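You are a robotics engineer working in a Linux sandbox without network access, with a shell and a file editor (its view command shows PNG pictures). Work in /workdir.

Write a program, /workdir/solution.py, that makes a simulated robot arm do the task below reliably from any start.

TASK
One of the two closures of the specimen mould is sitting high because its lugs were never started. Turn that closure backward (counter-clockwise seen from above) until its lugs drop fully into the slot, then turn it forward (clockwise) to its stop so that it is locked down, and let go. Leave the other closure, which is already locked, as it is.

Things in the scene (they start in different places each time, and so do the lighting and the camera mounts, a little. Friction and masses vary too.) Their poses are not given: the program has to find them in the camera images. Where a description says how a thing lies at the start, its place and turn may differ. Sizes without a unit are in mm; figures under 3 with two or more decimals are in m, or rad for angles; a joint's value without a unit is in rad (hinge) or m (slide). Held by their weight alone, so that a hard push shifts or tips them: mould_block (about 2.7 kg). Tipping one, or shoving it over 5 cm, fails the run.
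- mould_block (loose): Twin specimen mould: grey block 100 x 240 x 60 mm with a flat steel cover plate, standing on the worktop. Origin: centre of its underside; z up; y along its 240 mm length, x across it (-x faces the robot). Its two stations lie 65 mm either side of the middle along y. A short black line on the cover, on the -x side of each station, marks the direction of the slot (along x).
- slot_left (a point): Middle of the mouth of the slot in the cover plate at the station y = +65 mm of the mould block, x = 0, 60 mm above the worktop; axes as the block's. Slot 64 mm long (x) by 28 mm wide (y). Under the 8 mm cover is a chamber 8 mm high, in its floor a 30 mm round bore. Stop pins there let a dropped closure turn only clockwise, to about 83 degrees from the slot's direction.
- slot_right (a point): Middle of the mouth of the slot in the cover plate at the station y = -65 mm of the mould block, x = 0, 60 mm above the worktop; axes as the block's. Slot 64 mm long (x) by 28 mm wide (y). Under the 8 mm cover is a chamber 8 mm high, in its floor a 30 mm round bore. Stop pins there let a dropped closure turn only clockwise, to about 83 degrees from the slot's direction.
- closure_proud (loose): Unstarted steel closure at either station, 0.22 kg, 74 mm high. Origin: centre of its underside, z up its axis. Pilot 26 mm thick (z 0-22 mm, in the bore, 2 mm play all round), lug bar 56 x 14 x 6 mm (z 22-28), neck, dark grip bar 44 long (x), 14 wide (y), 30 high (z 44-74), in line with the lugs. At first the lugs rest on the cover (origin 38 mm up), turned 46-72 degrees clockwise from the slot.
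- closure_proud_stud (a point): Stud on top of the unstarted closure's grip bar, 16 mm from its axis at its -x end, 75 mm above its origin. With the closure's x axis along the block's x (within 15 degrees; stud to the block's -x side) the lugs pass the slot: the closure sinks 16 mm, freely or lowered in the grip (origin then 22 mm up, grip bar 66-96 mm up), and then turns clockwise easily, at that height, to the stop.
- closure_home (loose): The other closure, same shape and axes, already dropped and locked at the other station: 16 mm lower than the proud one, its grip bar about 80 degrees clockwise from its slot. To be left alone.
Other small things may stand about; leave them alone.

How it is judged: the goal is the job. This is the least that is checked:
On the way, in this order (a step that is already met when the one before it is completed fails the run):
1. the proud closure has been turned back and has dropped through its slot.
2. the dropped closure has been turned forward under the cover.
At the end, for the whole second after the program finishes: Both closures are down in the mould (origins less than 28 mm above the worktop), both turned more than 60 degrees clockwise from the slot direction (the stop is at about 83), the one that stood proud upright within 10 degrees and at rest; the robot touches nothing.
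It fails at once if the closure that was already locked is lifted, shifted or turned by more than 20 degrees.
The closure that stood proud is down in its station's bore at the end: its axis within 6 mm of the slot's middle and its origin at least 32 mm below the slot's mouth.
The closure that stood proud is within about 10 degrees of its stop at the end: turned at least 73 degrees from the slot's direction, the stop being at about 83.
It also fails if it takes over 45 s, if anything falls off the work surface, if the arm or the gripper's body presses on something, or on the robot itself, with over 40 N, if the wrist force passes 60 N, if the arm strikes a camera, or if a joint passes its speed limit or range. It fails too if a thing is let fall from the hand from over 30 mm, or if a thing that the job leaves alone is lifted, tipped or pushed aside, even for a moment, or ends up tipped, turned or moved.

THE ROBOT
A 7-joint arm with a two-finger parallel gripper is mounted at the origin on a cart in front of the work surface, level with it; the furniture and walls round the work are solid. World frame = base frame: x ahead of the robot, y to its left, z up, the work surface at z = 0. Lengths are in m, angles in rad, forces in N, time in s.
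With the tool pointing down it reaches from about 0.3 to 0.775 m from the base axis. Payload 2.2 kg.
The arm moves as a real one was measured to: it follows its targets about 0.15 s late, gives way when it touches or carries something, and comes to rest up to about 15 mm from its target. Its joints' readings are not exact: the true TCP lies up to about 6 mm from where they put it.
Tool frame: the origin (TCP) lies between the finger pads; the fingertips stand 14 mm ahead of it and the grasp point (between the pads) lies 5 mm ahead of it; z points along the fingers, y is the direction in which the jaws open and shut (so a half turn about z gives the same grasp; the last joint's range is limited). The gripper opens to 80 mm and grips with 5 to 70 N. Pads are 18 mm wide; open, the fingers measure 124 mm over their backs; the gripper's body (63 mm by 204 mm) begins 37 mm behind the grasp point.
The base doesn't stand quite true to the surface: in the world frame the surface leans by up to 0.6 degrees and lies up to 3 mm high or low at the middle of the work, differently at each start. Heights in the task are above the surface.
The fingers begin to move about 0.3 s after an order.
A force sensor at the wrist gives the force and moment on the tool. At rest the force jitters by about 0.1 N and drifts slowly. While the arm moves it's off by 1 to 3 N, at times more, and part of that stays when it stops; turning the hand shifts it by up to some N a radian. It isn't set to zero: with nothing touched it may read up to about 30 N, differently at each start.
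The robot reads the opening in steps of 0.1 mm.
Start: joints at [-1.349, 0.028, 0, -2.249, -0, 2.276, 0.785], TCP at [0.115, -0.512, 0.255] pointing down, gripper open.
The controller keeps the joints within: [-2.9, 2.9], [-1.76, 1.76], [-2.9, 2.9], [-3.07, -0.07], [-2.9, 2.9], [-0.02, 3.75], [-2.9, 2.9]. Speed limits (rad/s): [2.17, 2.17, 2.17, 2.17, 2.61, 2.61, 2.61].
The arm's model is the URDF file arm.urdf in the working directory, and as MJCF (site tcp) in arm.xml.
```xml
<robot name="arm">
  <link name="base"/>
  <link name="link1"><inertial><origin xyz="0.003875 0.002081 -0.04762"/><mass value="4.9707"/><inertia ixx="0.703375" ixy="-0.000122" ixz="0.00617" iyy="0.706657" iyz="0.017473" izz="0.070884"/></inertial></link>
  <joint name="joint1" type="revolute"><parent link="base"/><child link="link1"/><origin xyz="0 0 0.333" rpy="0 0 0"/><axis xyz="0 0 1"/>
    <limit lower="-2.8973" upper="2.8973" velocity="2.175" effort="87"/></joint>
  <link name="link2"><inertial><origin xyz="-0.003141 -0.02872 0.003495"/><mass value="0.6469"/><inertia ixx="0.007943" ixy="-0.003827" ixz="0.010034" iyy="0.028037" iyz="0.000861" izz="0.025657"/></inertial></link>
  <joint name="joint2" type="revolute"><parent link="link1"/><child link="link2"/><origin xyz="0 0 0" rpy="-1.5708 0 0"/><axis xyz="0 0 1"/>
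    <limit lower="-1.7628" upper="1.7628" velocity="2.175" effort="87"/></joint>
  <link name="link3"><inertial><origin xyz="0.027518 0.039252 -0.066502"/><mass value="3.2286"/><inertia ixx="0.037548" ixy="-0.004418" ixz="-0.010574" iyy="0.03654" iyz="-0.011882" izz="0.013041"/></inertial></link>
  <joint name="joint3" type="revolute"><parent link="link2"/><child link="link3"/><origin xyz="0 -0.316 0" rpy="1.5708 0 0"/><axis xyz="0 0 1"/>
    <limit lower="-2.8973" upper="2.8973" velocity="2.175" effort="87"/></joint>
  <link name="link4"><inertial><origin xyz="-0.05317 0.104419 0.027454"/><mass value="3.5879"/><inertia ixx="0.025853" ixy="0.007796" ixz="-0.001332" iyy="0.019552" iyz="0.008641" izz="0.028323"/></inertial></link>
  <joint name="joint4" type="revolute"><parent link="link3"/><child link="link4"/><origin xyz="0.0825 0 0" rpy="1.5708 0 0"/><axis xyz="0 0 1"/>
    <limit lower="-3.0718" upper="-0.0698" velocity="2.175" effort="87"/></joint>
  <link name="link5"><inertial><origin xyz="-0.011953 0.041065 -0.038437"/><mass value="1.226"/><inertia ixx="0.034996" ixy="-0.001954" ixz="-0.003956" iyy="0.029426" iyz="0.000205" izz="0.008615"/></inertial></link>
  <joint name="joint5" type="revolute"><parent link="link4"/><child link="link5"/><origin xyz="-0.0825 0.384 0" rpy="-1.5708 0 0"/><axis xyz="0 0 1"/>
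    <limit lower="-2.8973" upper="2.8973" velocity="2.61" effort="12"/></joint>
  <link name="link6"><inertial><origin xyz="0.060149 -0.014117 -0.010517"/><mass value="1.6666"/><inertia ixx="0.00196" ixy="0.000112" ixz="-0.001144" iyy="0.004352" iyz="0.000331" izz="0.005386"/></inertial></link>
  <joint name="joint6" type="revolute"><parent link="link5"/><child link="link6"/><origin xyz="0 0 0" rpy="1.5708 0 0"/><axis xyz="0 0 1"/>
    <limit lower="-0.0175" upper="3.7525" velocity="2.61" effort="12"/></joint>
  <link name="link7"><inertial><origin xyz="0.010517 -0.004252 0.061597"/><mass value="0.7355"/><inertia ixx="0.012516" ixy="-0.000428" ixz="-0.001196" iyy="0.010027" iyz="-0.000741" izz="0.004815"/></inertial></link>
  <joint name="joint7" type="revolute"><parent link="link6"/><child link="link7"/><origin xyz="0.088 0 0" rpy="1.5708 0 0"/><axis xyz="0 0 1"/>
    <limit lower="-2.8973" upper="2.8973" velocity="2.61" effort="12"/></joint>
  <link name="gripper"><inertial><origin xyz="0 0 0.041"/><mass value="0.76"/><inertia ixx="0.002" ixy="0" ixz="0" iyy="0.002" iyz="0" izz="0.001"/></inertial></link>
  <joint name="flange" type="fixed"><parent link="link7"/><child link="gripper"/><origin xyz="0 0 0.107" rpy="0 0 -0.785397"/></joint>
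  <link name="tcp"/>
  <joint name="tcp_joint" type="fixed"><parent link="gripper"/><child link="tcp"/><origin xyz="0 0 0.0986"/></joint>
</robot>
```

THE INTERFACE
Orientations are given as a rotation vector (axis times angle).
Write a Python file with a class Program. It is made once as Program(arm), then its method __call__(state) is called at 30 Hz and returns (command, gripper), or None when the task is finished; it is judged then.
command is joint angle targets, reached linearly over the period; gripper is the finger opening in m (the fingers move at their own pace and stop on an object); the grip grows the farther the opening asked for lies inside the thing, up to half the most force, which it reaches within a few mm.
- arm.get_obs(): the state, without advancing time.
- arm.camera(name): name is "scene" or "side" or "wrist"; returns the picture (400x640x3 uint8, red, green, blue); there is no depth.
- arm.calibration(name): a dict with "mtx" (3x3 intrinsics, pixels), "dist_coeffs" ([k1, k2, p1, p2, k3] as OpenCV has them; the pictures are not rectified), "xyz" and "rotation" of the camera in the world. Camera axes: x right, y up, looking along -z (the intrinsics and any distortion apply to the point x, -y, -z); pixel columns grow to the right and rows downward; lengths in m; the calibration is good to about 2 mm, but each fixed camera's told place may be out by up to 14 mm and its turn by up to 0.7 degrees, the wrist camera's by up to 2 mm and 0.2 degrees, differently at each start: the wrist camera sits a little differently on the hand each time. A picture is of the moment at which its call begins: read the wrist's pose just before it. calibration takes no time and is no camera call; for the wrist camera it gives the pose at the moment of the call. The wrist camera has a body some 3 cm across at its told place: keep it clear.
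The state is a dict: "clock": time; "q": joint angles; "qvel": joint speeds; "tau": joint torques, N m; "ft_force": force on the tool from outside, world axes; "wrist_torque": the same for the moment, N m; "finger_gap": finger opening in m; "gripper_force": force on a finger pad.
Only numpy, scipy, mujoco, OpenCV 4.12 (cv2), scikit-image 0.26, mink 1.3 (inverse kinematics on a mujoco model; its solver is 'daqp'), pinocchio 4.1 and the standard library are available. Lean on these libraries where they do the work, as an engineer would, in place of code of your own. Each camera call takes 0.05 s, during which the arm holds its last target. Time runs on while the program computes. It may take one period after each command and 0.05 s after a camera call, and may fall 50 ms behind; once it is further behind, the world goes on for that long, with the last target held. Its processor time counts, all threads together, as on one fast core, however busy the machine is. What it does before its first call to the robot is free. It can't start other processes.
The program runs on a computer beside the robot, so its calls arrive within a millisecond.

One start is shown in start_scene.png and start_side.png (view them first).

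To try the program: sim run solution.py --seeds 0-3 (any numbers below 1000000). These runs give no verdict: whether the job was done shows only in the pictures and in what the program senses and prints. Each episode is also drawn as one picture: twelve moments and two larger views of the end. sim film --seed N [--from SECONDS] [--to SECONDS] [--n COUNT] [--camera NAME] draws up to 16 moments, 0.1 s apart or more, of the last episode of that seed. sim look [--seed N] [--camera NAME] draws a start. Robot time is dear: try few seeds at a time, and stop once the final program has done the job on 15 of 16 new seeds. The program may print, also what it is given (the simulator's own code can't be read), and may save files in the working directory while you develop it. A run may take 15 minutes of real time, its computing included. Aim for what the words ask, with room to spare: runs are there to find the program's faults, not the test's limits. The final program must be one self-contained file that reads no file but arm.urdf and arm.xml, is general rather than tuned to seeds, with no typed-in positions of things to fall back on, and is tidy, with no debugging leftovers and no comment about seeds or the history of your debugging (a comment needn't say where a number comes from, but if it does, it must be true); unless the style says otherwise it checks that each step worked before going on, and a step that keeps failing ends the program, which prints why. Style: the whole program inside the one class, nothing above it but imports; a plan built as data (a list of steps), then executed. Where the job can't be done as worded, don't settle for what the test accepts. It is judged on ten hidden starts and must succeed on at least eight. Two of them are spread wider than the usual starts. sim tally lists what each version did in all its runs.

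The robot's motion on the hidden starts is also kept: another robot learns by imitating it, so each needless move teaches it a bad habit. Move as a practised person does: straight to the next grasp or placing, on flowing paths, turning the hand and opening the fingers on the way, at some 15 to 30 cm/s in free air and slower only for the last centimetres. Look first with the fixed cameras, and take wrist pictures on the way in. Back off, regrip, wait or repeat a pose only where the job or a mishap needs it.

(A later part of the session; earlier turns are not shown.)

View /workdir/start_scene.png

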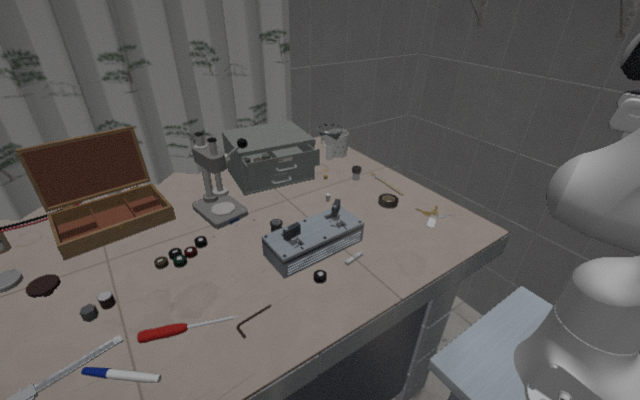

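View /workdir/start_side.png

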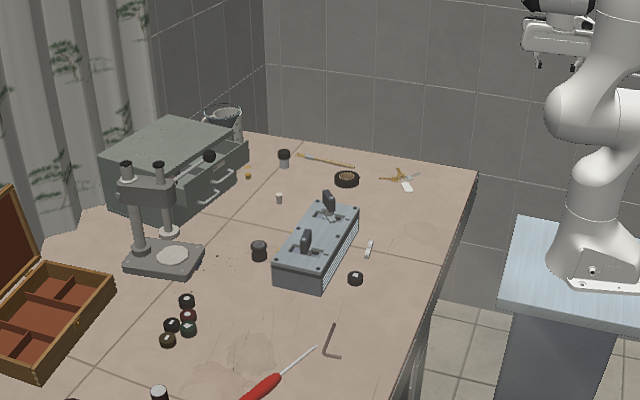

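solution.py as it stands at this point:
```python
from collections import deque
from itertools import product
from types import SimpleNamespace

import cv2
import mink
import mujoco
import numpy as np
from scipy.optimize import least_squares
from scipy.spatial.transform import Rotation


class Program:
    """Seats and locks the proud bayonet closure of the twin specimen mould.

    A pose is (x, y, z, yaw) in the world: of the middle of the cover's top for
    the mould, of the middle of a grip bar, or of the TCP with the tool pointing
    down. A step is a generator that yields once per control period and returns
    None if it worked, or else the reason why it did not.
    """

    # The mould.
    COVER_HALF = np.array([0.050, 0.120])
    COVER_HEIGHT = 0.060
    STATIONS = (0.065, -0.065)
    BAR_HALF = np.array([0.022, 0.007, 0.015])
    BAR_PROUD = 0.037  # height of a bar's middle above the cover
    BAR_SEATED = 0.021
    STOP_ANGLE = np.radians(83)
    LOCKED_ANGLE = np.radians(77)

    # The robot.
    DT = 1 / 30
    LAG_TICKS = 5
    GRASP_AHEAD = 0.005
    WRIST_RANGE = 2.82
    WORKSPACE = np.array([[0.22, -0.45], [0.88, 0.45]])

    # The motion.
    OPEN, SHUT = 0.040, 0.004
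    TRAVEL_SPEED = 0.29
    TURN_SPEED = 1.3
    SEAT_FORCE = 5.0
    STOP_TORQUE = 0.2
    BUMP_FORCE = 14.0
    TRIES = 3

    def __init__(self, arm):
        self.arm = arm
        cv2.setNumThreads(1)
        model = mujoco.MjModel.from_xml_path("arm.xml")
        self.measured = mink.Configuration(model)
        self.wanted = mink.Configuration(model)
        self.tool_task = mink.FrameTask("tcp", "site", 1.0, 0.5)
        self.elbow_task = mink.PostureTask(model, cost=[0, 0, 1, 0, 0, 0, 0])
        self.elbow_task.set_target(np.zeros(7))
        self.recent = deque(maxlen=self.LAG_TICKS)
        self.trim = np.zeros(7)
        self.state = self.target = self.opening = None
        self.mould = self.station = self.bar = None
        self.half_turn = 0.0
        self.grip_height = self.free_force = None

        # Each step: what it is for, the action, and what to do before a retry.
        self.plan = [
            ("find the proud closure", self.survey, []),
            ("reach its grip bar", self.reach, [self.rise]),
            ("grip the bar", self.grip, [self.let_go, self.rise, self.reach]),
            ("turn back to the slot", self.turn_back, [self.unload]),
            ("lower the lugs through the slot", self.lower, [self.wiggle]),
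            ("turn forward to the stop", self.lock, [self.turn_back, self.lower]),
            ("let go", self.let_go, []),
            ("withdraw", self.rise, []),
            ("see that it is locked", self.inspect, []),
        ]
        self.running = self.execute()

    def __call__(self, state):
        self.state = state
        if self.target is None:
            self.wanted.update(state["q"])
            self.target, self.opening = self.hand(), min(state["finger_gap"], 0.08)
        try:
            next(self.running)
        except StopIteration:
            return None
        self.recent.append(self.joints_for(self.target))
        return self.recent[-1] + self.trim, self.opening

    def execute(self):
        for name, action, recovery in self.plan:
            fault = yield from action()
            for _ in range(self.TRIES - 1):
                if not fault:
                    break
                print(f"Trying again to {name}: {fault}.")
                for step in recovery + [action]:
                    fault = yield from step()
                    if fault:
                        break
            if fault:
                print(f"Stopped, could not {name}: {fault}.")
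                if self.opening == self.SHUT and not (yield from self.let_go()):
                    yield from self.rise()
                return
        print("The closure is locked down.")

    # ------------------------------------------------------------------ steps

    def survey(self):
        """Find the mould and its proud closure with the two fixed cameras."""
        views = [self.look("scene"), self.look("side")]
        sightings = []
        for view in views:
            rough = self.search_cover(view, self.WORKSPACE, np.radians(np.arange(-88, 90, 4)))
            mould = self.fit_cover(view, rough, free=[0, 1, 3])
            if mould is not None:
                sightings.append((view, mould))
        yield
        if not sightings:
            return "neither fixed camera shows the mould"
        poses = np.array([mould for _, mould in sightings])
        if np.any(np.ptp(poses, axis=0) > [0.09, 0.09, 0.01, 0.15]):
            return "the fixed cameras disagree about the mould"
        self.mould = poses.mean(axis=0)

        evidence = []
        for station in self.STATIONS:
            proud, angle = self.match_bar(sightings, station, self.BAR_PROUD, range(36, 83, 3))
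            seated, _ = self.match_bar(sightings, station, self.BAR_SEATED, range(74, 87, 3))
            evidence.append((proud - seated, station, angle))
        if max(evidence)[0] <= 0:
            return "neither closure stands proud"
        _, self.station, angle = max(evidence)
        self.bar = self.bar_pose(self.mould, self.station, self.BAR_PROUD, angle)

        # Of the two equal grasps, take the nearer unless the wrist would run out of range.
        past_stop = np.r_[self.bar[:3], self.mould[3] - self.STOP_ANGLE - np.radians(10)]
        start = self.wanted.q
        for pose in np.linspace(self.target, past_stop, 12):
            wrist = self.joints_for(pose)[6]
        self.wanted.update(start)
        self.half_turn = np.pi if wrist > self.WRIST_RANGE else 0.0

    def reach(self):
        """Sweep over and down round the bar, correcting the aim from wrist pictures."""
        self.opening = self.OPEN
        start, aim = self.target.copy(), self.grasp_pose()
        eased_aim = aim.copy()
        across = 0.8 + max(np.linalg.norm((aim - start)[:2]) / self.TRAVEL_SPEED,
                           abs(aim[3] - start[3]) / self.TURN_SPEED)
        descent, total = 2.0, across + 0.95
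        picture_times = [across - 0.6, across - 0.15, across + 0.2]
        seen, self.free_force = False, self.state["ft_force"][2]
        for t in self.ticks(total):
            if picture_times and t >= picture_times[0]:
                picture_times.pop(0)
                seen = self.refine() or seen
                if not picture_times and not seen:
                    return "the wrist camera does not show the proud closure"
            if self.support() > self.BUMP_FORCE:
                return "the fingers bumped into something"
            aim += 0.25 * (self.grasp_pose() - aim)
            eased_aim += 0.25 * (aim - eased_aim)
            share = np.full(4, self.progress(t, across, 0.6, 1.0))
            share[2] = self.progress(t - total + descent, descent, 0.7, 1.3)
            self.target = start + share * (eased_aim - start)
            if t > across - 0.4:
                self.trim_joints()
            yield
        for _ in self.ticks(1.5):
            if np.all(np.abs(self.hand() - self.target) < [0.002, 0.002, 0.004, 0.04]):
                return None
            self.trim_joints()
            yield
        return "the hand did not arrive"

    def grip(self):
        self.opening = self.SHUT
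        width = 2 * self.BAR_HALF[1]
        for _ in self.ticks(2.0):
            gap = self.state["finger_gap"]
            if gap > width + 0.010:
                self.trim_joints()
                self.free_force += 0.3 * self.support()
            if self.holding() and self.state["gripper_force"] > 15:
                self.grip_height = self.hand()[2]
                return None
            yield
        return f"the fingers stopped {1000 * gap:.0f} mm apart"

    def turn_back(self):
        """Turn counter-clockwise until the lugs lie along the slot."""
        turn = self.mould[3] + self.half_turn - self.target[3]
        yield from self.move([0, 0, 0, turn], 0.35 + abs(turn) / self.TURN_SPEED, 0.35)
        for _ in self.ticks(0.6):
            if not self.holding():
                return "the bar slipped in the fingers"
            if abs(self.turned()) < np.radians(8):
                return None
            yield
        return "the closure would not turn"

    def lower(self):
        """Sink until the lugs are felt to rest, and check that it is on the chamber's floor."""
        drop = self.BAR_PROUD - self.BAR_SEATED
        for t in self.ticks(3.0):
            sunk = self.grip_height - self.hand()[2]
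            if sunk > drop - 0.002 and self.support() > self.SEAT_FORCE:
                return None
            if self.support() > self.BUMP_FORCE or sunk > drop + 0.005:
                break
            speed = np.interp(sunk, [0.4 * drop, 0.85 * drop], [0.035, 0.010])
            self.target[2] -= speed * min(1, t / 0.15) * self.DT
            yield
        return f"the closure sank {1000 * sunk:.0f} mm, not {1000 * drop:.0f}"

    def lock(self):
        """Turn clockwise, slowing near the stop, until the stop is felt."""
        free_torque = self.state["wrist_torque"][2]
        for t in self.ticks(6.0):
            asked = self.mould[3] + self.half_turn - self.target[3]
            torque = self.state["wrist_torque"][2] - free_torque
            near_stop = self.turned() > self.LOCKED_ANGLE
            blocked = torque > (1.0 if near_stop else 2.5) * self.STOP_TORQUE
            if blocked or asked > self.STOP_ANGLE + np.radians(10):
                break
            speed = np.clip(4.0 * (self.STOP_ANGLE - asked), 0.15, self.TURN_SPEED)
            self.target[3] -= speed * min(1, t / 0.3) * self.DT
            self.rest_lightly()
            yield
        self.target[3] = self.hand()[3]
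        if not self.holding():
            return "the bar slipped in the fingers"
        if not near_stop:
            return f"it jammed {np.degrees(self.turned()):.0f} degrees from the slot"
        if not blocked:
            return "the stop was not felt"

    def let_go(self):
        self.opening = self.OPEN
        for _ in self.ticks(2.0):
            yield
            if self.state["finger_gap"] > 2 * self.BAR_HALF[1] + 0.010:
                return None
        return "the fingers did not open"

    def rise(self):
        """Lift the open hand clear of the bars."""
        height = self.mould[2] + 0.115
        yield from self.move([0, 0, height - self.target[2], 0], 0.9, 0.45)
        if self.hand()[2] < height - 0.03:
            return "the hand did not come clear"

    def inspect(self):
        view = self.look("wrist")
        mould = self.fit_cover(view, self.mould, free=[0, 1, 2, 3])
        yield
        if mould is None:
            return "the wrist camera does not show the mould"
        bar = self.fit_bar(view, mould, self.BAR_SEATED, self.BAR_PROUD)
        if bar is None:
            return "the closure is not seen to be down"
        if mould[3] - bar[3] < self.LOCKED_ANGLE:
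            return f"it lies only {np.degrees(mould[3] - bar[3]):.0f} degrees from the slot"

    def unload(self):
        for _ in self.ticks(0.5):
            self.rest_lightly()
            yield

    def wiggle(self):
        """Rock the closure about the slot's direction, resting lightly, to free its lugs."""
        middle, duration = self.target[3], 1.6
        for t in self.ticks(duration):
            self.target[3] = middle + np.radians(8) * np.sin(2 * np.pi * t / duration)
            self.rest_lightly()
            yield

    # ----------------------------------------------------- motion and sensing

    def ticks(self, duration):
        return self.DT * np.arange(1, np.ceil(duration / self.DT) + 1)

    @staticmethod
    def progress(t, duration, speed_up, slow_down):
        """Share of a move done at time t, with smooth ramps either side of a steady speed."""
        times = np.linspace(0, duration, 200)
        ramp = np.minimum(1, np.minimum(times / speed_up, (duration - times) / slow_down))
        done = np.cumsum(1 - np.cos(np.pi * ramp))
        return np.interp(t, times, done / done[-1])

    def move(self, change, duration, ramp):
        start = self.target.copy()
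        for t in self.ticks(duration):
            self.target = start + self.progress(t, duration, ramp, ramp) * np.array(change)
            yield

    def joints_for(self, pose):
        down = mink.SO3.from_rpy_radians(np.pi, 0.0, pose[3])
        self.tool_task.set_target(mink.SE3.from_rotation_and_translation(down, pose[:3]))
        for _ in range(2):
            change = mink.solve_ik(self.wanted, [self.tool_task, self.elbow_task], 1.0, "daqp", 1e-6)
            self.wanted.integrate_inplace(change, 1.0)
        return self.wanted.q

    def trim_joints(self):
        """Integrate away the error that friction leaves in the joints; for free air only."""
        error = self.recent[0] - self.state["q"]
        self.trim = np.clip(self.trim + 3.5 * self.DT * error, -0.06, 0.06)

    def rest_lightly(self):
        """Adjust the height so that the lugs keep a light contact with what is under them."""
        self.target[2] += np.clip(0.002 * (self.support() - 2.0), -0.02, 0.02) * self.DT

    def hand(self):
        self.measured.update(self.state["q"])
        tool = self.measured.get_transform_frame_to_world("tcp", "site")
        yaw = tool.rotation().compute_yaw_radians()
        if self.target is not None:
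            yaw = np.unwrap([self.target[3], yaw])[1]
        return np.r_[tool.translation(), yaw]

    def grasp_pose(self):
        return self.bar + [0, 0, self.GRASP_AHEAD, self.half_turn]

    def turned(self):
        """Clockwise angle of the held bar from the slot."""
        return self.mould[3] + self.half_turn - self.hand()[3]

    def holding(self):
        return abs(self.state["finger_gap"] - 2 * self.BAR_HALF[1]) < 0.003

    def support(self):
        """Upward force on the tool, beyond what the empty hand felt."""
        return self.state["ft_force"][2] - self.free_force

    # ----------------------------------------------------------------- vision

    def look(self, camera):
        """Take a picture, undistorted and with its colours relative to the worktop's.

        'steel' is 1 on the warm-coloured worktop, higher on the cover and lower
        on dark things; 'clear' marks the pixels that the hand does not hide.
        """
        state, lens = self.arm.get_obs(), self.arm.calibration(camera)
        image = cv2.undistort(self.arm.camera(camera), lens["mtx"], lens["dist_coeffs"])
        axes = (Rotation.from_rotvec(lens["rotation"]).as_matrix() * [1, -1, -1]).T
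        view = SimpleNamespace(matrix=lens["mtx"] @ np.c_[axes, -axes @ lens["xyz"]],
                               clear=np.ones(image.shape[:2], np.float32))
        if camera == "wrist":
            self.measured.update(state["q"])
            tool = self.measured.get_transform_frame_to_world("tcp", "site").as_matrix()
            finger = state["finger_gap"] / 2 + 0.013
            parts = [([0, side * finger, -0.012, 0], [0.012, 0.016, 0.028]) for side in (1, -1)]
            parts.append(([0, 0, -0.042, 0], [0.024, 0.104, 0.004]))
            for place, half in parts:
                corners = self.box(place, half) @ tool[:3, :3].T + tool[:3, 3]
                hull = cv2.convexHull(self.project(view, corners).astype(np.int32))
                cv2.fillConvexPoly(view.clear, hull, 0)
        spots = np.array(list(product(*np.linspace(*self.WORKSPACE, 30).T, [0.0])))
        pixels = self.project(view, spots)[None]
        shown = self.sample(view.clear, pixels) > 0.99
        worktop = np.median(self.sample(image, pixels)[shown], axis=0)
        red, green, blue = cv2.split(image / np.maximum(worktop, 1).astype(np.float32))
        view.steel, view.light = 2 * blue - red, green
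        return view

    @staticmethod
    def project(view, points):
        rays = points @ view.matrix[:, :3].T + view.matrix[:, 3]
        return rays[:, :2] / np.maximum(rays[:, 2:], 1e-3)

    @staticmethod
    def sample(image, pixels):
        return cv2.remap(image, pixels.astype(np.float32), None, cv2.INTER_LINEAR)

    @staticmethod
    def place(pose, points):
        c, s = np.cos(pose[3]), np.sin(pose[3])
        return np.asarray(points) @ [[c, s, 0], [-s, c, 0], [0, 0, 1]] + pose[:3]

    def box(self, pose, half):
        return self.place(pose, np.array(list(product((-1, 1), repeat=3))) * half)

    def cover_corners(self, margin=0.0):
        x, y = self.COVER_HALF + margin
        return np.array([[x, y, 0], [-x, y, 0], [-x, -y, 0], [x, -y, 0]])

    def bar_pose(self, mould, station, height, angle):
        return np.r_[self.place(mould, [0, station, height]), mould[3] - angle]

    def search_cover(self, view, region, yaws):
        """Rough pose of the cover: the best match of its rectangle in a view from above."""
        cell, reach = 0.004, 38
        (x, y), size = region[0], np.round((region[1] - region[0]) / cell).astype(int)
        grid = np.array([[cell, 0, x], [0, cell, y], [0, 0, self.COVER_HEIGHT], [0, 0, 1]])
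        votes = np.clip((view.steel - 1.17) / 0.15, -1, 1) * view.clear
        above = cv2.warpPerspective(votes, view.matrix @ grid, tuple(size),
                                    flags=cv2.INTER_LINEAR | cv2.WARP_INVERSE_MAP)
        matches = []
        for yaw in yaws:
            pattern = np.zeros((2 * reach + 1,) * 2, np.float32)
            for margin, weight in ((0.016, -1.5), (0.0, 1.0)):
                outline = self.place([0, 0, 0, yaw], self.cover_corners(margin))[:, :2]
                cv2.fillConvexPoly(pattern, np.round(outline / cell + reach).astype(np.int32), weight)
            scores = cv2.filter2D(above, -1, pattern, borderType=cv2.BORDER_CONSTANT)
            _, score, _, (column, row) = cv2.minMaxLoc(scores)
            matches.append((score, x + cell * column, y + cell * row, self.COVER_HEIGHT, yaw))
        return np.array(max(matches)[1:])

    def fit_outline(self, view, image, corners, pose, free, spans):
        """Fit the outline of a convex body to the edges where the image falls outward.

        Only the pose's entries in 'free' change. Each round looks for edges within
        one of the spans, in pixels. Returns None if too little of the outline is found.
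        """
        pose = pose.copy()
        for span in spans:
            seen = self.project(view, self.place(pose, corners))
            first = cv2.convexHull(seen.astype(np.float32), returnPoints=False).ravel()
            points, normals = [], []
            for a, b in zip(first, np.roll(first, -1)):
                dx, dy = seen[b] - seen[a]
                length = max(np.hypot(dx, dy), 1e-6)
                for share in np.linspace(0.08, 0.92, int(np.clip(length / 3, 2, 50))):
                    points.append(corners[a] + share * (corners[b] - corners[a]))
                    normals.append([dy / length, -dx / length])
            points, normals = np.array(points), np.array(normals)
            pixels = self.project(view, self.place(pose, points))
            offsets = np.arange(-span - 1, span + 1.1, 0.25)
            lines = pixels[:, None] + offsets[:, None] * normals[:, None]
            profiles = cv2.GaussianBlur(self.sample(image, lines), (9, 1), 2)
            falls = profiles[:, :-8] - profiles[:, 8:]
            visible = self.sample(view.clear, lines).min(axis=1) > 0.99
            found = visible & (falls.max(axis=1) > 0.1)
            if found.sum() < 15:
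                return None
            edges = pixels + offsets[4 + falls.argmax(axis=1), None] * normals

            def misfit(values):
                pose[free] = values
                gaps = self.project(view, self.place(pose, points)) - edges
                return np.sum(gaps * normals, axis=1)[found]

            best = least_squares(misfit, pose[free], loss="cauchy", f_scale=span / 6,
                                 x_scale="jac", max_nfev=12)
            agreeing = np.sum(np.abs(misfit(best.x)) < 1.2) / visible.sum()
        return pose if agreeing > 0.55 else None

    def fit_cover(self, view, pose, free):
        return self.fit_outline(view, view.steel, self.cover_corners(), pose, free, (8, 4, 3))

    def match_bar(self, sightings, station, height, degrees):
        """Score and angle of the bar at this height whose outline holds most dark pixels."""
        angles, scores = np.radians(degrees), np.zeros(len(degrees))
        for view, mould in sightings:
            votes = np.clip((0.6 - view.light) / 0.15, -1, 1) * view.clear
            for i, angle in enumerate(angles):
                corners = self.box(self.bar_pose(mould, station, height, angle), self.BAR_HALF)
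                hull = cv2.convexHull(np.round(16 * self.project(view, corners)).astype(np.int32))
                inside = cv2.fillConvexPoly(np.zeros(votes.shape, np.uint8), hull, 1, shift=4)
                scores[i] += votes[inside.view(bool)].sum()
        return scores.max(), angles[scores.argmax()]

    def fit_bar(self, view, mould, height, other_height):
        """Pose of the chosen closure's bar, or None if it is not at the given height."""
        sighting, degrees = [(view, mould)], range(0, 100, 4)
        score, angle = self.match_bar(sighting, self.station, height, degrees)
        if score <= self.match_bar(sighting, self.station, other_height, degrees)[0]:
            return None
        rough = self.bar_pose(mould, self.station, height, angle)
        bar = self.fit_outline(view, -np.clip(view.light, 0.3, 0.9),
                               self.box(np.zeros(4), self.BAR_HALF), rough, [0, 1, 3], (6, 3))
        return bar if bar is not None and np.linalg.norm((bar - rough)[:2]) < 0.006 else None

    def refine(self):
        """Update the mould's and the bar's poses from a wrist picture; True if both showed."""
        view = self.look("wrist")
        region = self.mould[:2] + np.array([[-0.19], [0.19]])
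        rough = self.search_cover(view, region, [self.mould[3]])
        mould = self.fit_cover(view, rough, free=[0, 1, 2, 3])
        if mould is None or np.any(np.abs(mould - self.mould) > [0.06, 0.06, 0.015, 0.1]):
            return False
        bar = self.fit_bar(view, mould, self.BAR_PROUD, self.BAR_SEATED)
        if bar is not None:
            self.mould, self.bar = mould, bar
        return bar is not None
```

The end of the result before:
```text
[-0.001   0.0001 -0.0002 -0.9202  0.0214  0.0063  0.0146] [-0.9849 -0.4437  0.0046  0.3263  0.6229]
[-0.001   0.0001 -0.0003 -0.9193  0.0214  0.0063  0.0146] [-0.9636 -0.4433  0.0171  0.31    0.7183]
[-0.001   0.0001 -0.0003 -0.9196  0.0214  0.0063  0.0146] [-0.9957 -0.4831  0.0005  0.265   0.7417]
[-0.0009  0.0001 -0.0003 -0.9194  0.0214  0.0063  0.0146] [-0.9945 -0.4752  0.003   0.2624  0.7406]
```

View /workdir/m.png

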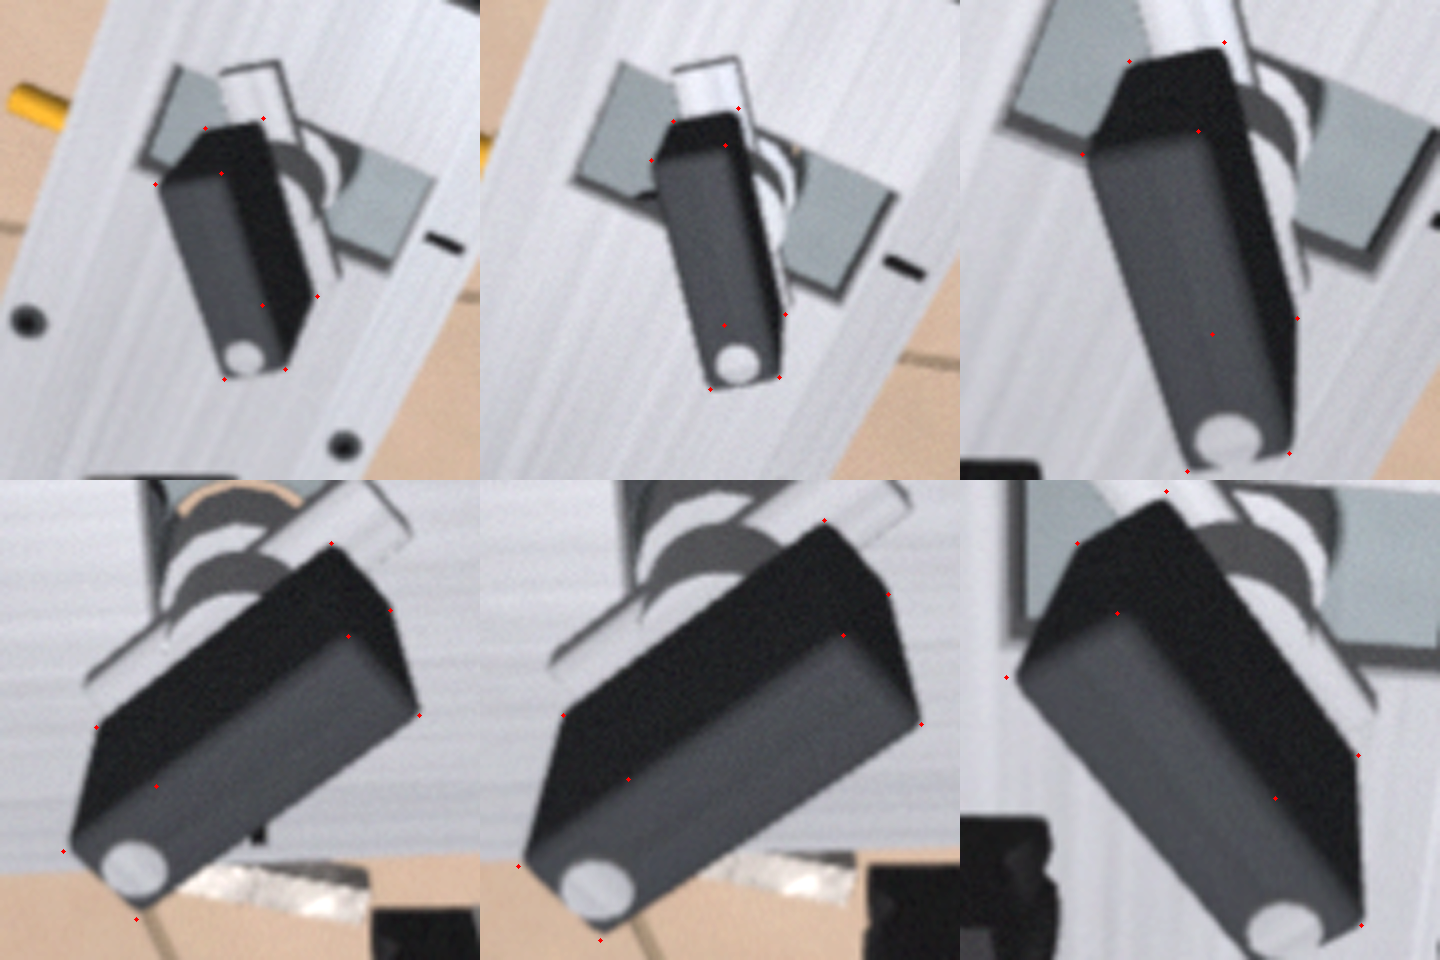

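```bash
cd /workdir; python - <<'E'
s=open('solution.py').read()
s=s.replace("    BAR_PROUD =","    BAR_OUTLINE = BAR_HALF - 0.0006  # its rounded edges make it look smaller\n    BAR_PROUD =")
s=s.replace("angle), self.BAR_HALF)","angle), self.BAR_OUTLINE)").replace("np.zeros(4), self.BAR_HALF","np.zeros(4), self.BAR_OUTLINE")
s=s.replace("-np.clip(view.light, 0.3, 0.9),\n                               self.box(np.zeros(4), self.BAR_OUTLINE), rough","-view.light, corners, rough").replace("        bar = self.fit_outline","        corners = self.box(np.zeros(4), self.BAR_OUTLINE)\n        bar = self.fit_outline")
open('solution.py','w').write(s)
E
python off.py
cat > tail.txt <<'E'

import pickle
np.set_printoptions(precision=4,suppress=True,linewidth=200)
Base=Program
class Rec:
    def __init__(s,a): s.a=a; s.pics=[]
    def get_obs(s): s.st=s.a.get_obs(); return s.st
    def calibration(s,n): s.c=s.a.calibration(n); return s.c
    def camera(s,n):
        im=s.a.camera(n); s.pics.append((n,s.st,s.c,im)); return im
class Program(Base):
    def __init__(s,arm):
        Base.__init__(s,Rec(arm)); s.log=[]; s.ph=''
        def w(f):
            def g():
                s.ph=f.__name__; r=yield from f()
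                print('%.2f'%s.state['clock'],s.ph,r,s.hand(),'turned %.1f'%np.degrees(s.turned()) if s.mould is not None else '', (s.mould,s.station,s.bar,s.half_turn) if s.ph=='survey' else ''); return r
            return g
        s.plan=[(n,w(a),[w(x) for x in r]) for n,a,r in s.plan]
    def fit_bar(s,v,m,h,o):
        b=Base.fit_bar(s,v,m,h,o)
        print('   mould',m,'bar',None if b is None else ((b-s.bar_pose(m,s.station,h,0))*[1e3,1e3,0,57.3]).round(1)); return b
    def __call__(s,st):
        r=Base.__call__(s,st); s.log.append((s.ph,st,s.target.copy(),s.hand(),s.trim.copy(),r))
        if r is None:
            k=int(abs(s.arm.pics[0][2]['xyz'][0])*1e7); print('log',k); pickle.dump((s.log,s.arm.pics),open(f'data/run_{k}.pkl','wb'))
        return r
E
cat > show.py <<'E'
import pickle,sys,numpy as np
np.set_printoptions(precision=1,suppress=True,linewidth=200)
L,P=pickle.load(open(f'data/run_{sys.argv[1]}.pkl','rb')); t0=float(sys.argv[2]); n=int(sys.argv[3]); t1=float(sys.argv[4]) if len(sys.argv)>4 else 99
g=[l for l in L if l[0]=='grip'][0]; k=np.array([1e3,1e3,1e3,57.3])
for ph,st,t,h,tr,r in [l for l in L if t1>l[1]['clock']>t0][::n]:
    print('%.2f %-9s'%(st['clock'],ph),(t-g[2])*k,(h-g[2])*k,'F',st['ft_force']-g[1]['ft_force'],'Mz %.3f'%(st['wrist_torque'][2]-g[1]['wrist_torque'][2]),'gap %.1f %.0f'%(st['finger_gap']*1e3,st['gripper_force']))
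E
cat solution.py tail.txt > dev.py; sim run dev.py --seeds 0; python show.py 290083 3 3
```

```text
None [0.4373 0.1832 0.06   0.2672] -0.065 [ 0.4544  0.1205  0.097  -0.8323] 0.0 0.40920405699999995
None [ 0.5699  0.1111  0.06   -0.3063] -0.065 [ 0.5503  0.0491  0.097  -1.1965] 0.0 0.402613871
False [ 0.5699  0.1111  0.06   -0.3063] [ 0.5503  0.0491  0.097  -1.1965] [ 0.      0.      0.     -0.8901] 0.03464171799999982
False [ 0.5699  0.1111  0.06   -0.3063] [ 0.5503  0.0491  0.097  -1.1965] [ 0.      0.      0.     -0.8901] 0.04638278600000012
True [ 0.5816  0.1024  0.0659 -0.2656] [ 0.5637  0.0399  0.1029 -1.1895] [-0.0008  0.0003  0.     -0.9239] 0.04335020700000003
True [ 0.5835  0.1023  0.0653 -0.2672] [ 0.5656  0.0401  0.1023 -1.1842] [-0.0007  0.0005  0.     -0.917 ] 0.03902807899999994
True [ 0.5825  0.104   0.0658 -0.265 ] [ 0.5644  0.0415  0.1028 -1.183 ] [-0.0011  0.0003  0.     -0.918 ] 0.04296386600000002
True [ 0.5808  0.1027  0.0659 -0.2658] [ 0.563   0.0397  0.1029 -1.1878] [-0.0007 -0.0002  0.     -0.9219] 0.07932107900000007
True [ 0.5805  0.1028  0.0658 -0.2659] [ 0.5628  0.04    0.1028 -1.181 ] [-0.0006 -0.0002  0.     -0.9151] 0.06983560099999986
True [ 0.5829  0.1044  0.0662 -0.2634] [ 0.5649  0.0417  0.1032 -1.1855] [-0.0011  0.0001  0.     -0.922 ] 0.030053631999999997
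seed 0: ran (11.99 s, 0.16 s of it while the program computed)
  peaks (forces smoothed over 0.04 s; joint_speed as a share of its limit): {'wrist_N': 5.98, 'joint_speed': 0.5}
  printed:
    0.29 survey None [ 0.1154 -0.5121  0.2529 -1.3491] turned 59.7 (array([ 0.5699,  0.1111,  0.06  , -0.3063]), -0.065, array([ 0.5503,  0.0491,  0.097 , -1.1965]), 0.0)
       mould [ 0.5812  0.102   0.0665 -0.2665] bar [ -0.7   0.4   0.  -53. ]
       mould [ 0.582   0.1025  0.066  -0.2664] bar [ -0.7   0.5   0.  -52.6]
       mould [ 0.582   0.1029  0.0669 -0.2654] bar [ -1.5   0.1   0.  -51.6]
    4.64 reach None [ 0.5634  0.0407  0.1085 -1.1845] turned 52.7 
    5.28 grip None [ 0.5634  0.0406  0.1085 -1.1617] turned 51.4 
    6.34 turn_back None [ 0.5633  0.0406  0.1081 -0.3171] turned 3.0 
    7.01 lower None [ 0.5618  0.0405  0.0924 -0.2617] turned -0.2 
    9.24 lock None [ 0.564   0.0397  0.0925 -1.712 ] turned 82.9 
    9.71 let_go None [ 0.563   0.0397  0.0903 -1.7078] turned 82.6 
    10.61 rise None [ 0.5699  0.0403  0.1812 -1.7078] turned 82.6 
       mould [ 0.5829  0.1028  0.0661 -0.2648] bar [ -1.   -1.3   0.  -82.1]
    10.69 inspect None [ 0.5692  0.0403  0.1833 -1.7079] turned 82.6 
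    The closure is locked down.
    log 290083
seed 0 drawn, picture: /workdir/pics/film_4_0.png
1 run
3.01 reach     [-31.  -18.3 118.8  -2.1] [-58.6 -34.3 135.   -1.1] F [-1.4 -1.   0.7] Mz 0.009 gap 40.0 0
3.11 reach     [-18.5 -10.1 105.9  -1.9] [-48.2 -22.  125.8  -0.9] F [ 0.8  1.8 -0.3] Mz 0.001 gap 40.0 0
3.21 reach     [-9.5 -4.7 91.8 -1.7] [-38.1 -15.2 116.5  -0.8] F [-0.8 -0.7  0.4] Mz 0.000 gap 40.0 0
3.31 reach     [-4.1 -1.6 77.7 -1.6] [-27.2  -9.3 105.2  -0.7] F [ 0.7 -0.9  0.3] Mz 0.009 gap 40.0 0
3.41 reach     [-1.4 -0.3 64.  -1.5] [-16.3  -4.4  90.5  -0.8] F [-1.  -0.1  1. ] Mz 0.009 gap 40.0 0
3.56 reach     [-0.3 -0.1 50.9 -1.4] [-3.5 -0.5 65.3 -1.1] F [ 1.  -1.1 -1.5] Mz 0.005 gap 40.0 0
3.66 reach     [ 0.2 -0.1 39.  -1.3] [ 1.5 -0.3 53.1 -1.2] F [-0.3 -0.1 -1.1] Mz 0.004 gap 40.0 0
3.76 reach     [ 0.5 -0.1 28.4 -1.2] [ 3.7 -0.8 43.7 -1.3] F [ 0.6 -0.1  0.3] Mz 0.009 gap 40.0 0
3.91 reach     [ 0.5 -0.1 19.7 -1. ] [ 4.8 -0.9 31.9 -1.3] F [ 0.6  0.2 -0.5] Mz 0.006 gap 40.0 0
4.01 reach     [ 0.3 -0.1 12.8 -0.6] [ 5.1 -0.5 25.2 -1.3] F [-0.2  0.7 -0.2] Mz 0.006 gap 40.0 0
4.11 reach     [ 0.2 -0.   7.6 -0.3] [ 5.  -0.1 19.6 -1.3] F [ 0.5 -0.1  0.4] Mz 0.011 gap 40.0 0
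4.21 reach     [ 0.1 -0.   3.9 -0.2] [ 3.7  0.2 13.6 -1.2] F [ 0.7 -0.   0.3] Mz 0.013 gap 40.0 0
4.31 reach     [ 0.  -0.   1.7 -0.1] [ 1.9  0.3  7.8 -1.2] F [-0.   0.2 -0.7] Mz 0.009 gap 40.0 0
4.41 reach     [ 0.  -0.   0.5 -0. ] [ 0.5  0.3  3.1 -1.2] F [-0.8  0.6 -0.4] Mz 0.011 gap 40.0 0
4.51 reach     [ 0. -0.  0. -0.] [-0.1  0.3  0.4 -1.2] F [ 0.   0.  -0.4] Mz 0.007 gap 40.0 0
4.61 reach     [0. 0. 0. 0.] [-0.1  0.3 -0.4 -1.1] F [-0.1  0.1 -0.1] Mz 0.010 gap 40.0 0
4.71 grip      [0. 0. 0. 0.] [ 0.   0.3 -0.4 -0.9] F [-0.3 -0.1  0.2] Mz 0.003 gap 40.0 0
4.81 grip      [0. 0. 0. 0.] [ 0.   0.3 -0.4 -0.6] F [-0.3 -0.2 -0.1] Mz 0.007 gap 40.0 0
4.91 grip      [0. 0. 0. 0.] [ 0.   0.3 -0.4 -0.2] F [-0.1 -0.  -0.1] Mz 0.008 gap 40.0 0
5.01 grip      [0. 0. 0. 0.] [ 0.   0.3 -0.4  0. ] F [-0.3 -0.  -0.2] Mz 0.008 gap 36.6 0
5.11 grip      [0. 0. 0. 0.] [ 0.   0.3 -0.4  0.2] F [-0.5 -0.  -0.1] Mz 0.003 gap 27.5 0
5.21 grip      [0. 0. 0. 0.] [ 0.   0.3 -0.4  0.2] F [-0.4 -0.1 -0.2] Mz 0.005 gap 17.7 0
5.31 turn_back [0.  0.  0.  0.2] [ 0.   0.3 -0.4  0.2] F [-0.4  0.   0.2] Mz 0.016 gap 13.8 35
5.41 turn_back [0.  0.  0.  2.2] [ 0.   0.3 -0.4  0.2] F [-0.6  0.3 -0.1] Mz 0.001 gap 13.8 35
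5.51 turn_back [0.  0.  0.  7.3] [ 0.   0.3 -0.4  0.7] F [-0.5 -0.3  0. ] Mz -0.015 gap 13.8 35
5.61 turn_back [ 0.   0.   0.  14.5] [ 0.   0.3 -0.4  2.8] F [-0.6  0.4  0.2] Mz -0.024 gap 13.8 35
5.71 turn_back [ 0.   0.   0.  21.9] [ 0.   0.3 -0.4  7.4] F [-0.5 -1.1  0.7] Mz -0.027 gap 13.8 35
5.81 turn_back [ 0.   0.   0.  29.4] [ 0.1  0.3 -0.4 13.7] F [-1.3 -0.4  0.5] Mz -0.017 gap 13.8 35
5.91 turn_back [ 0.   0.   0.  36.8] [ 0.   0.3 -0.4 20.8] F [-2.2 -1.3  0.8] Mz -0.029 gap 13.8 35
6.01 turn_back [ 0.  0.  0. 44.] [ 0.   0.3 -0.4 28.1] F [-2.9 -0.2  0.7] Mz -0.035 gap 13.8 35
6.11 turn_back [ 0.   0.   0.  49.3] [ 0.   0.3 -0.4 35.5] F [-3.4 -0.6 -1.8] Mz -0.035 gap 13.8 35
6.21 turn_back [ 0.   0.   0.  51.4] [-0.1  0.3 -0.6 42.4] F [-4.6 -1.9 -1.7] Mz -0.032 gap 13.8 35
6.31 turn_back [ 0.   0.   0.  51.6] [-0.1  0.3 -0.8 47.5] F [-5.1 -2.2 -2.2] Mz -0.031 gap 13.8 35
6.41 lower     [ 0.   0.  -1.6 51.6] [-0.1  0.3 -0.8 50.1] F [-4.5 -2.  -2.1] Mz -0.048 gap 13.8 35
6.51 lower     [ 0.   0.  -4.9 51.6] [-0.2  0.3 -0.9 51.2] F [-5.2 -2.3 -2. ] Mz -0.062 gap 13.8 35
6.61 lower     [ 0.   0.  -8.4 51.6] [-0.6  0.3 -2.1 51.6] F [-4.8 -2.  -1.8] Mz -0.067 gap 13.8 35
6.71 lower     [  0.    0.  -11.9  51.6] [-1.1  0.2 -5.  51.7] F [-3.9 -1.8 -1.4] Mz -0.063 gap 13.8 35
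6.81 lower     [  0.    0.  -15.1  51.6] [-1.4  0.2 -9.  51.8] F [-4.6 -2.4 -2.3] Mz -0.062 gap 13.8 35
6.91 lower     [  0.    0.  -16.8  51.6] [ -1.6   0.2 -13.2  51.8] F [-4.9 -1.7 -1.6] Mz -0.071 gap 13.8 35
7.01 lock      [  0.    0.  -16.8  51.3] [ -1.6   0.2 -16.4  51.8] F [-11.2  -1.7  16.6] Mz -0.065 gap 13.8 35
7.11 lock      [  0.    0.  -17.1  48.8] [ -1.    0.2 -16.3  51.8] F [-5.1 -1.9  0.3] Mz -0.073 gap 13.8 35
7.21 lock      [  0.    0.  -17.4  43.9] [ -1.    0.2 -16.3  51.8] F [-5.2 -1.9  0.2] Mz -0.057 gap 13.8 35
7.31 lock      [  0.    0.  -17.9  36.7] [ -1.    0.2 -16.3  50.4] F [-4.2 -1.7 -0.9] Mz -0.032 gap 13.8 35
7.41 lock      [  0.    0.  -18.4  29.2] [ -0.9   0.2 -16.3  46.2] F [-4.5 -0.6 -0.2] Mz -0.030 gap 13.8 35
7.51 lock      [  0.    0.  -18.8  21.8] [ -0.8   0.2 -16.3  40. ] F [-3.8 -0.4 -0.3] Mz -0.033 gap 13.8 35
7.61 lock      [  0.    0.  -19.2  14.3] [ -0.7   0.2 -16.4  33. ] F [-3.2 -0.5 -0.2] Mz -0.016 gap 13.8 35
7.71 lock      [  0.    0.  -19.5   6.9] [ -0.7   0.2 -16.4  25.8] F [-2.7  0.6  0.6] Mz -0.009 gap 13.8 35
7.81 lock      [  0.    0.  -19.7  -0.6] [ -0.7   0.2 -16.4  18.4] F [-1.2  0.5  0.8] Mz -0.003 gap 13.8 35
7.91 lock      [  0.    0.  -19.6  -8. ] [ -0.7   0.2 -16.4  11. ] F [-1.4  1.5  2.3] Mz 0.016 gap 13.8 35
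8.01 lock      [  0.    0.  -19.7 -15.4] [ -0.7   0.2 -16.4   3.5] F [-1.  -0.5  1.2] Mz 0.022 gap 13.8 35
8.11 lock      [  0.    0.  -19.7 -21. ] [ -0.7   0.2 -16.4  -3.9] F [-0.  -0.   2.3] Mz 0.027 gap 13.8 35
8.21 lock      [  0.    0.  -19.7 -24.7] [ -0.8   0.2 -16.4 -11. ] F [-0.7  0.7  2.4] Mz 0.012 gap 13.8 35
8.31 lock      [  0.    0.  -19.6 -27. ] [ -0.7   0.2 -16.4 -16.6] F [ 0.4 -0.6  2.4] Mz 0.028 gap 13.8 35
8.41 lock      [  0.    0.  -19.3 -28.6] [ -0.8   0.2 -16.4 -20.7] F [ 0.4 -0.4  3.1] Mz 0.040 gap 13.8 35
8.51 lock      [  0.    0.  -19.  -29.6] [ -0.7   0.2 -16.4 -23.5] F [1.4 0.8 2.6] Mz 0.048 gap 13.8 35
8.61 lock      [  0.    0.  -19.1 -30.4] [ -0.7   0.2 -16.4 -25.3] F [ 3.2 -1.2  0.8] Mz 0.074 gap 13.8 35
8.71 lock      [  0.    0.  -19.4 -31.3] [ -0.4   0.1 -16.4 -26.5] F [ 3.9 -1.1  0.8] Mz 0.088 gap 13.8 35
8.81 lock      [  0.    0.  -19.6 -32.1] [ -0.2  -0.  -16.3 -27.5] F [ 4.4 -0.7  0.2] Mz 0.089 gap 13.8 35
8.91 lock      [  0.    0.  -19.9 -33. ] [ -0.   -0.2 -16.4 -28.4] F [ 4.4 -1.2  0.8] Mz 0.096 gap 13.8 35
9.01 lock      [  0.    0.  -20.  -33.9] [  0.2  -0.3 -16.4 -29.3] F [ 4.6 -1.2  1.3] Mz 0.100 gap 13.8 35
9.11 lock      [  0.    0.  -20.2 -34.7] [  0.4  -0.4 -16.4 -30.2] F [ 4.5 -1.5  0.9] Mz 0.103 gap 13.8 35
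9.21 lock      [  0.    0.  -20.3 -35.6] [  0.5  -0.6 -16.4 -31. ] F [ 4.9 -1.8  0.8] Mz 0.114 gap 13.8 35
9.31 let_go    [  0.    0.  -20.3 -31.3] [  0.6  -0.6 -16.3 -31.8] F [ 5.  -1.8  1.4] Mz 0.287 gap 13.8 35
9.41 let_go    [  0.    0.  -20.3 -31.3] [  0.6  -0.6 -16.4 -31.4] F [ 4.8 -1.4  1.6] Mz 0.154 gap 13.8 35
9.51 let_go    [  0.    0.  -20.3 -31.3] [  0.6  -0.6 -16.4 -31.1] F [ 4.8 -1.4  1.1] Mz 0.085 gap 13.8 35
9.61 let_go    [  0.    0.  -20.3 -31.3] [  0.4  -0.6 -16.8 -31.1] F [ 3.2 -1.   0.8] Mz 0.048 gap 17.2 0
9.71 rise      [  0.    0.  -20.3 -31.3] [ -0.4  -0.7 -18.6 -31.1] F [ 2.4 -1.2 -0.6] Mz 0.028 gap 26.3 0
9.81 rise      [  0.    0.  -18.3 -31.3] [ -0.9  -0.7 -19.7 -31.1] F [ 2.6 -1.1 -0.2] Mz 0.028 gap 36.1 0
9.91 rise      [  0.    0.  -10.7 -31.3] [ -0.9  -0.7 -19.7 -31.1] F [ 2.6 -0.8 -0.1] Mz 0.028 gap 39.5 0
10.01 rise      [  0.    0.    3.8 -31.3] [ -0.6  -0.7 -19.4 -31.1] F [ 2.  -0.5 -1. ] Mz 0.026 gap 39.9 0
10.11 rise      [  0.    0.   23.4 -31.3] [  2.   -0.5 -15.  -31.1] F [ 2.7 -1.1 -1.7] Mz 0.031 gap 40.0 0
10.21 rise      [  0.    0.   43.6 -31.3] [  6.4  -0.1  -2.4 -31.1] F [ 1.4 -0.1 -1.6] Mz 0.035 gap 40.0 0
10.31 rise      [  0.    0.   59.9 -31.3] [  9.    0.1  17.8 -31.1] F [ 2.6 -1.7 -0.6] Mz 0.032 gap 40.0 0
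10.41 rise      [  0.    0.   69.5 -31.3] [  9.3   0.1  41.2 -31.1] F [1.5 0.  1. ] Mz 0.043 gap 40.0 0
10.51 rise      [  0.    0.   72.8 -31.3] [  8.    0.1  61.1 -31.1] F [ 2.8 -1.7  1.7] Mz 0.047 gap 40.0 0
10.61 inspect   [  0.    0.   73.  -31.3] [  6.5  -0.   72.3 -31.1] F [ 2.8 -1.5  1.4] Mz 0.042 gap 40.0 0
```

View /workdir/pics/film_4_0.png

```bash
cd /workdir; python show.py 290083 6.85 1 7.15; python show.py 290083 9.1 1 9.45; mkdir -p looks; for s in $(seq 10 39); do for c in scene side; do f=$(sim look --seed $s --camera $c | sed 's/picture: //'); cp $f looks/${s}_$c.png; done; done; ls looks | wc -l
```

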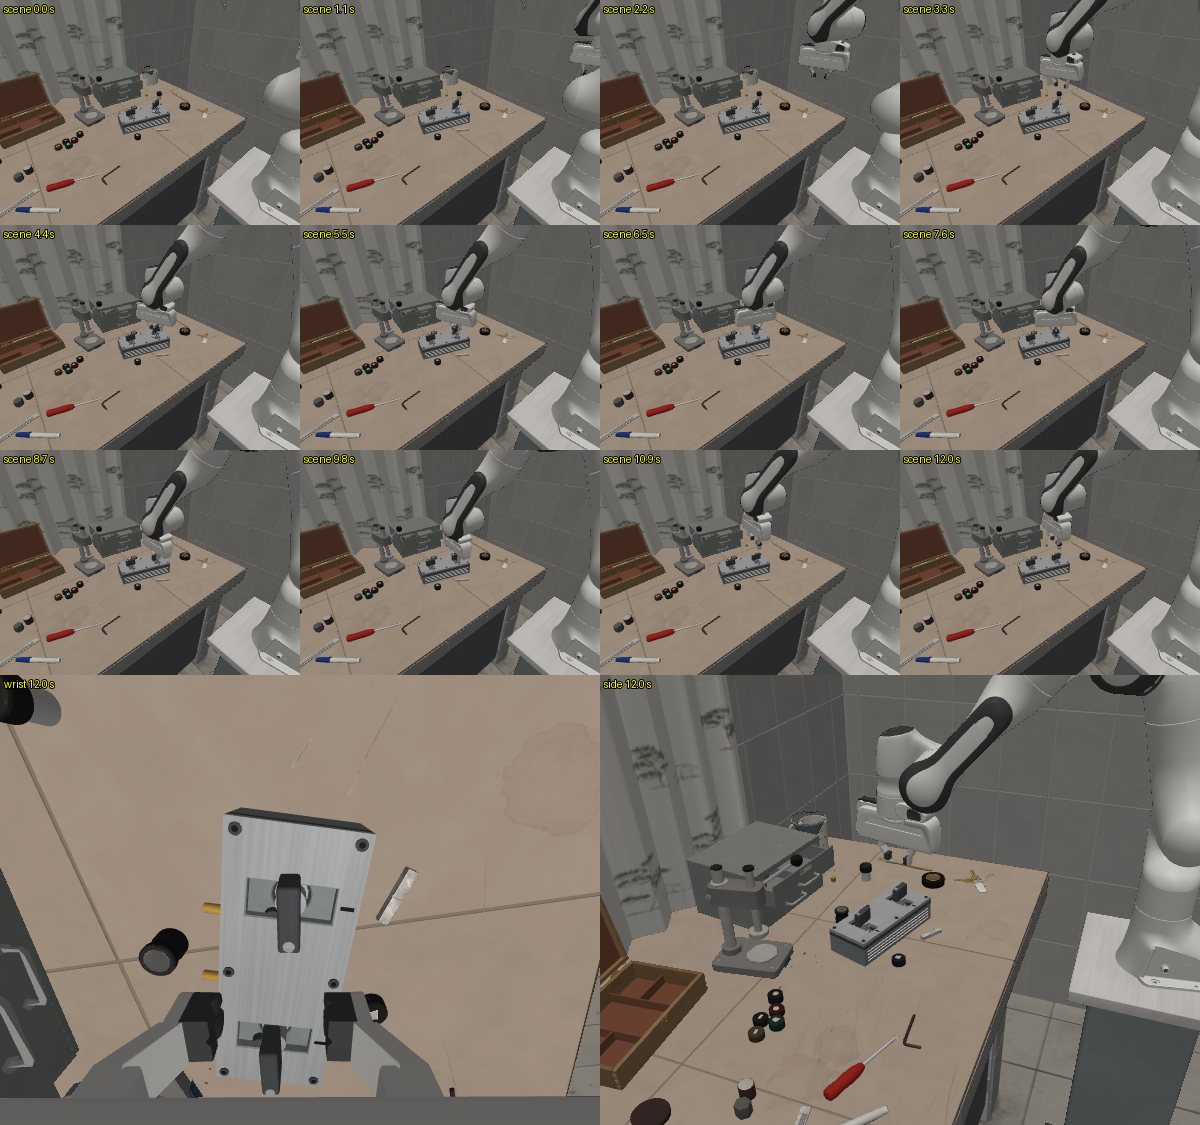

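```text
6.88 lower     [  0.    0.  -16.4  51.6] [ -1.6   0.2 -11.9  51.8] F [-4.2 -2.  -1.6] Mz -0.066 gap 13.8 35
6.91 lower     [  0.    0.  -16.8  51.6] [ -1.6   0.2 -13.2  51.8] F [-4.9 -1.7 -1.6] Mz -0.071 gap 13.8 35
6.94 lower     [  0.    0.  -17.1  51.6] [ -1.6   0.1 -14.5  51.8] F [-4.5 -1.9 -1.9] Mz -0.067 gap 13.8 35
6.97 lower     [  0.    0.  -17.5  51.6] [ -1.7   0.2 -15.6  51.8] F [-4.4 -2.1 -1.9] Mz -0.067 gap 13.8 35
7.01 lock      [  0.    0.  -16.8  51.3] [ -1.6   0.2 -16.4  51.8] F [-11.2  -1.7  16.6] Mz -0.065 gap 13.8 35
7.04 lock      [  0.    0.  -17.   50.8] [ -1.2   0.2 -16.3  51.8] F [-3.7 -2.2 -0.6] Mz -0.061 gap 13.8 35
7.08 lock      [  0.    0.  -17.   49.9] [ -1.1   0.2 -16.3  51.8] F [-5.1 -2.2  0.9] Mz -0.081 gap 13.8 35
7.11 lock      [  0.    0.  -17.1  48.8] [ -1.    0.2 -16.3  51.8] F [-5.1 -1.9  0.3] Mz -0.073 gap 13.8 35
7.14 lock      [  0.    0.  -17.2  47.4] [ -1.    0.2 -16.3  51.8] F [-5.2 -2.1  0.3] Mz -0.072 gap 13.8 35
9.11 lock      [  0.    0.  -20.2 -34.7] [  0.4  -0.4 -16.4 -30.2] F [ 4.5 -1.5  0.9] Mz 0.103 gap 13.8 35
9.14 lock      [  0.    0.  -20.2 -35. ] [  0.4  -0.5 -16.4 -30.5] F [ 5.2 -1.3  1.2] Mz 0.105 gap 13.8 35
9.18 lock      [  0.    0.  -20.2 -35.3] [  0.5  -0.5 -16.4 -30.7] F [ 5.1 -1.4  1.1] Mz 0.102 gap 13.8 35
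9.21 lock      [  0.    0.  -20.3 -35.6] [  0.5  -0.6 -16.4 -31. ] F [ 4.9 -1.8  0.8] Mz 0.114 gap 13.8 35
9.24 let_go    [  0.    0.  -20.3 -31.3] [  0.6  -0.6 -16.4 -31.3] F [ 4.9 -1.3  1.4] Mz 0.159 gap 13.8 35
9.28 let_go    [  0.    0.  -20.3 -31.3] [  0.6  -0.6 -16.4 -31.6] F [ 5.  -1.4  1.8] Mz 0.224 gap 13.8 35
9.31 let_go    [  0.    0.  -20.3 -31.3] [  0.6  -0.6 -16.3 -31.8] F [ 5.  -1.8  1.4] Mz 0.287 gap 13.8 35
9.34 let_go    [  0.    0.  -20.3 -31.3] [  0.6  -0.6 -16.3 -31.8] F [ 5.2 -1.4  1.6] Mz 0.300 gap 13.8 35
9.38 let_go    [  0.    0.  -20.3 -31.3] [  0.6  -0.6 -16.4 -31.6] F [ 5.2 -1.4  1.4] Mz 0.211 gap 13.8 35
9.41 let_go    [  0.    0.  -20.3 -31.3] [  0.6  -0.6 -16.4 -31.4] F [ 4.8 -1.4  1.6] Mz 0.154 gap 13.8 35
9.44 let_go    [  0.    0.  -20.3 -31.3] [  0.6  -0.6 -16.4 -31.2] F [ 4.7 -1.3  1.6] Mz 0.114 gap 13.8 35
60
```

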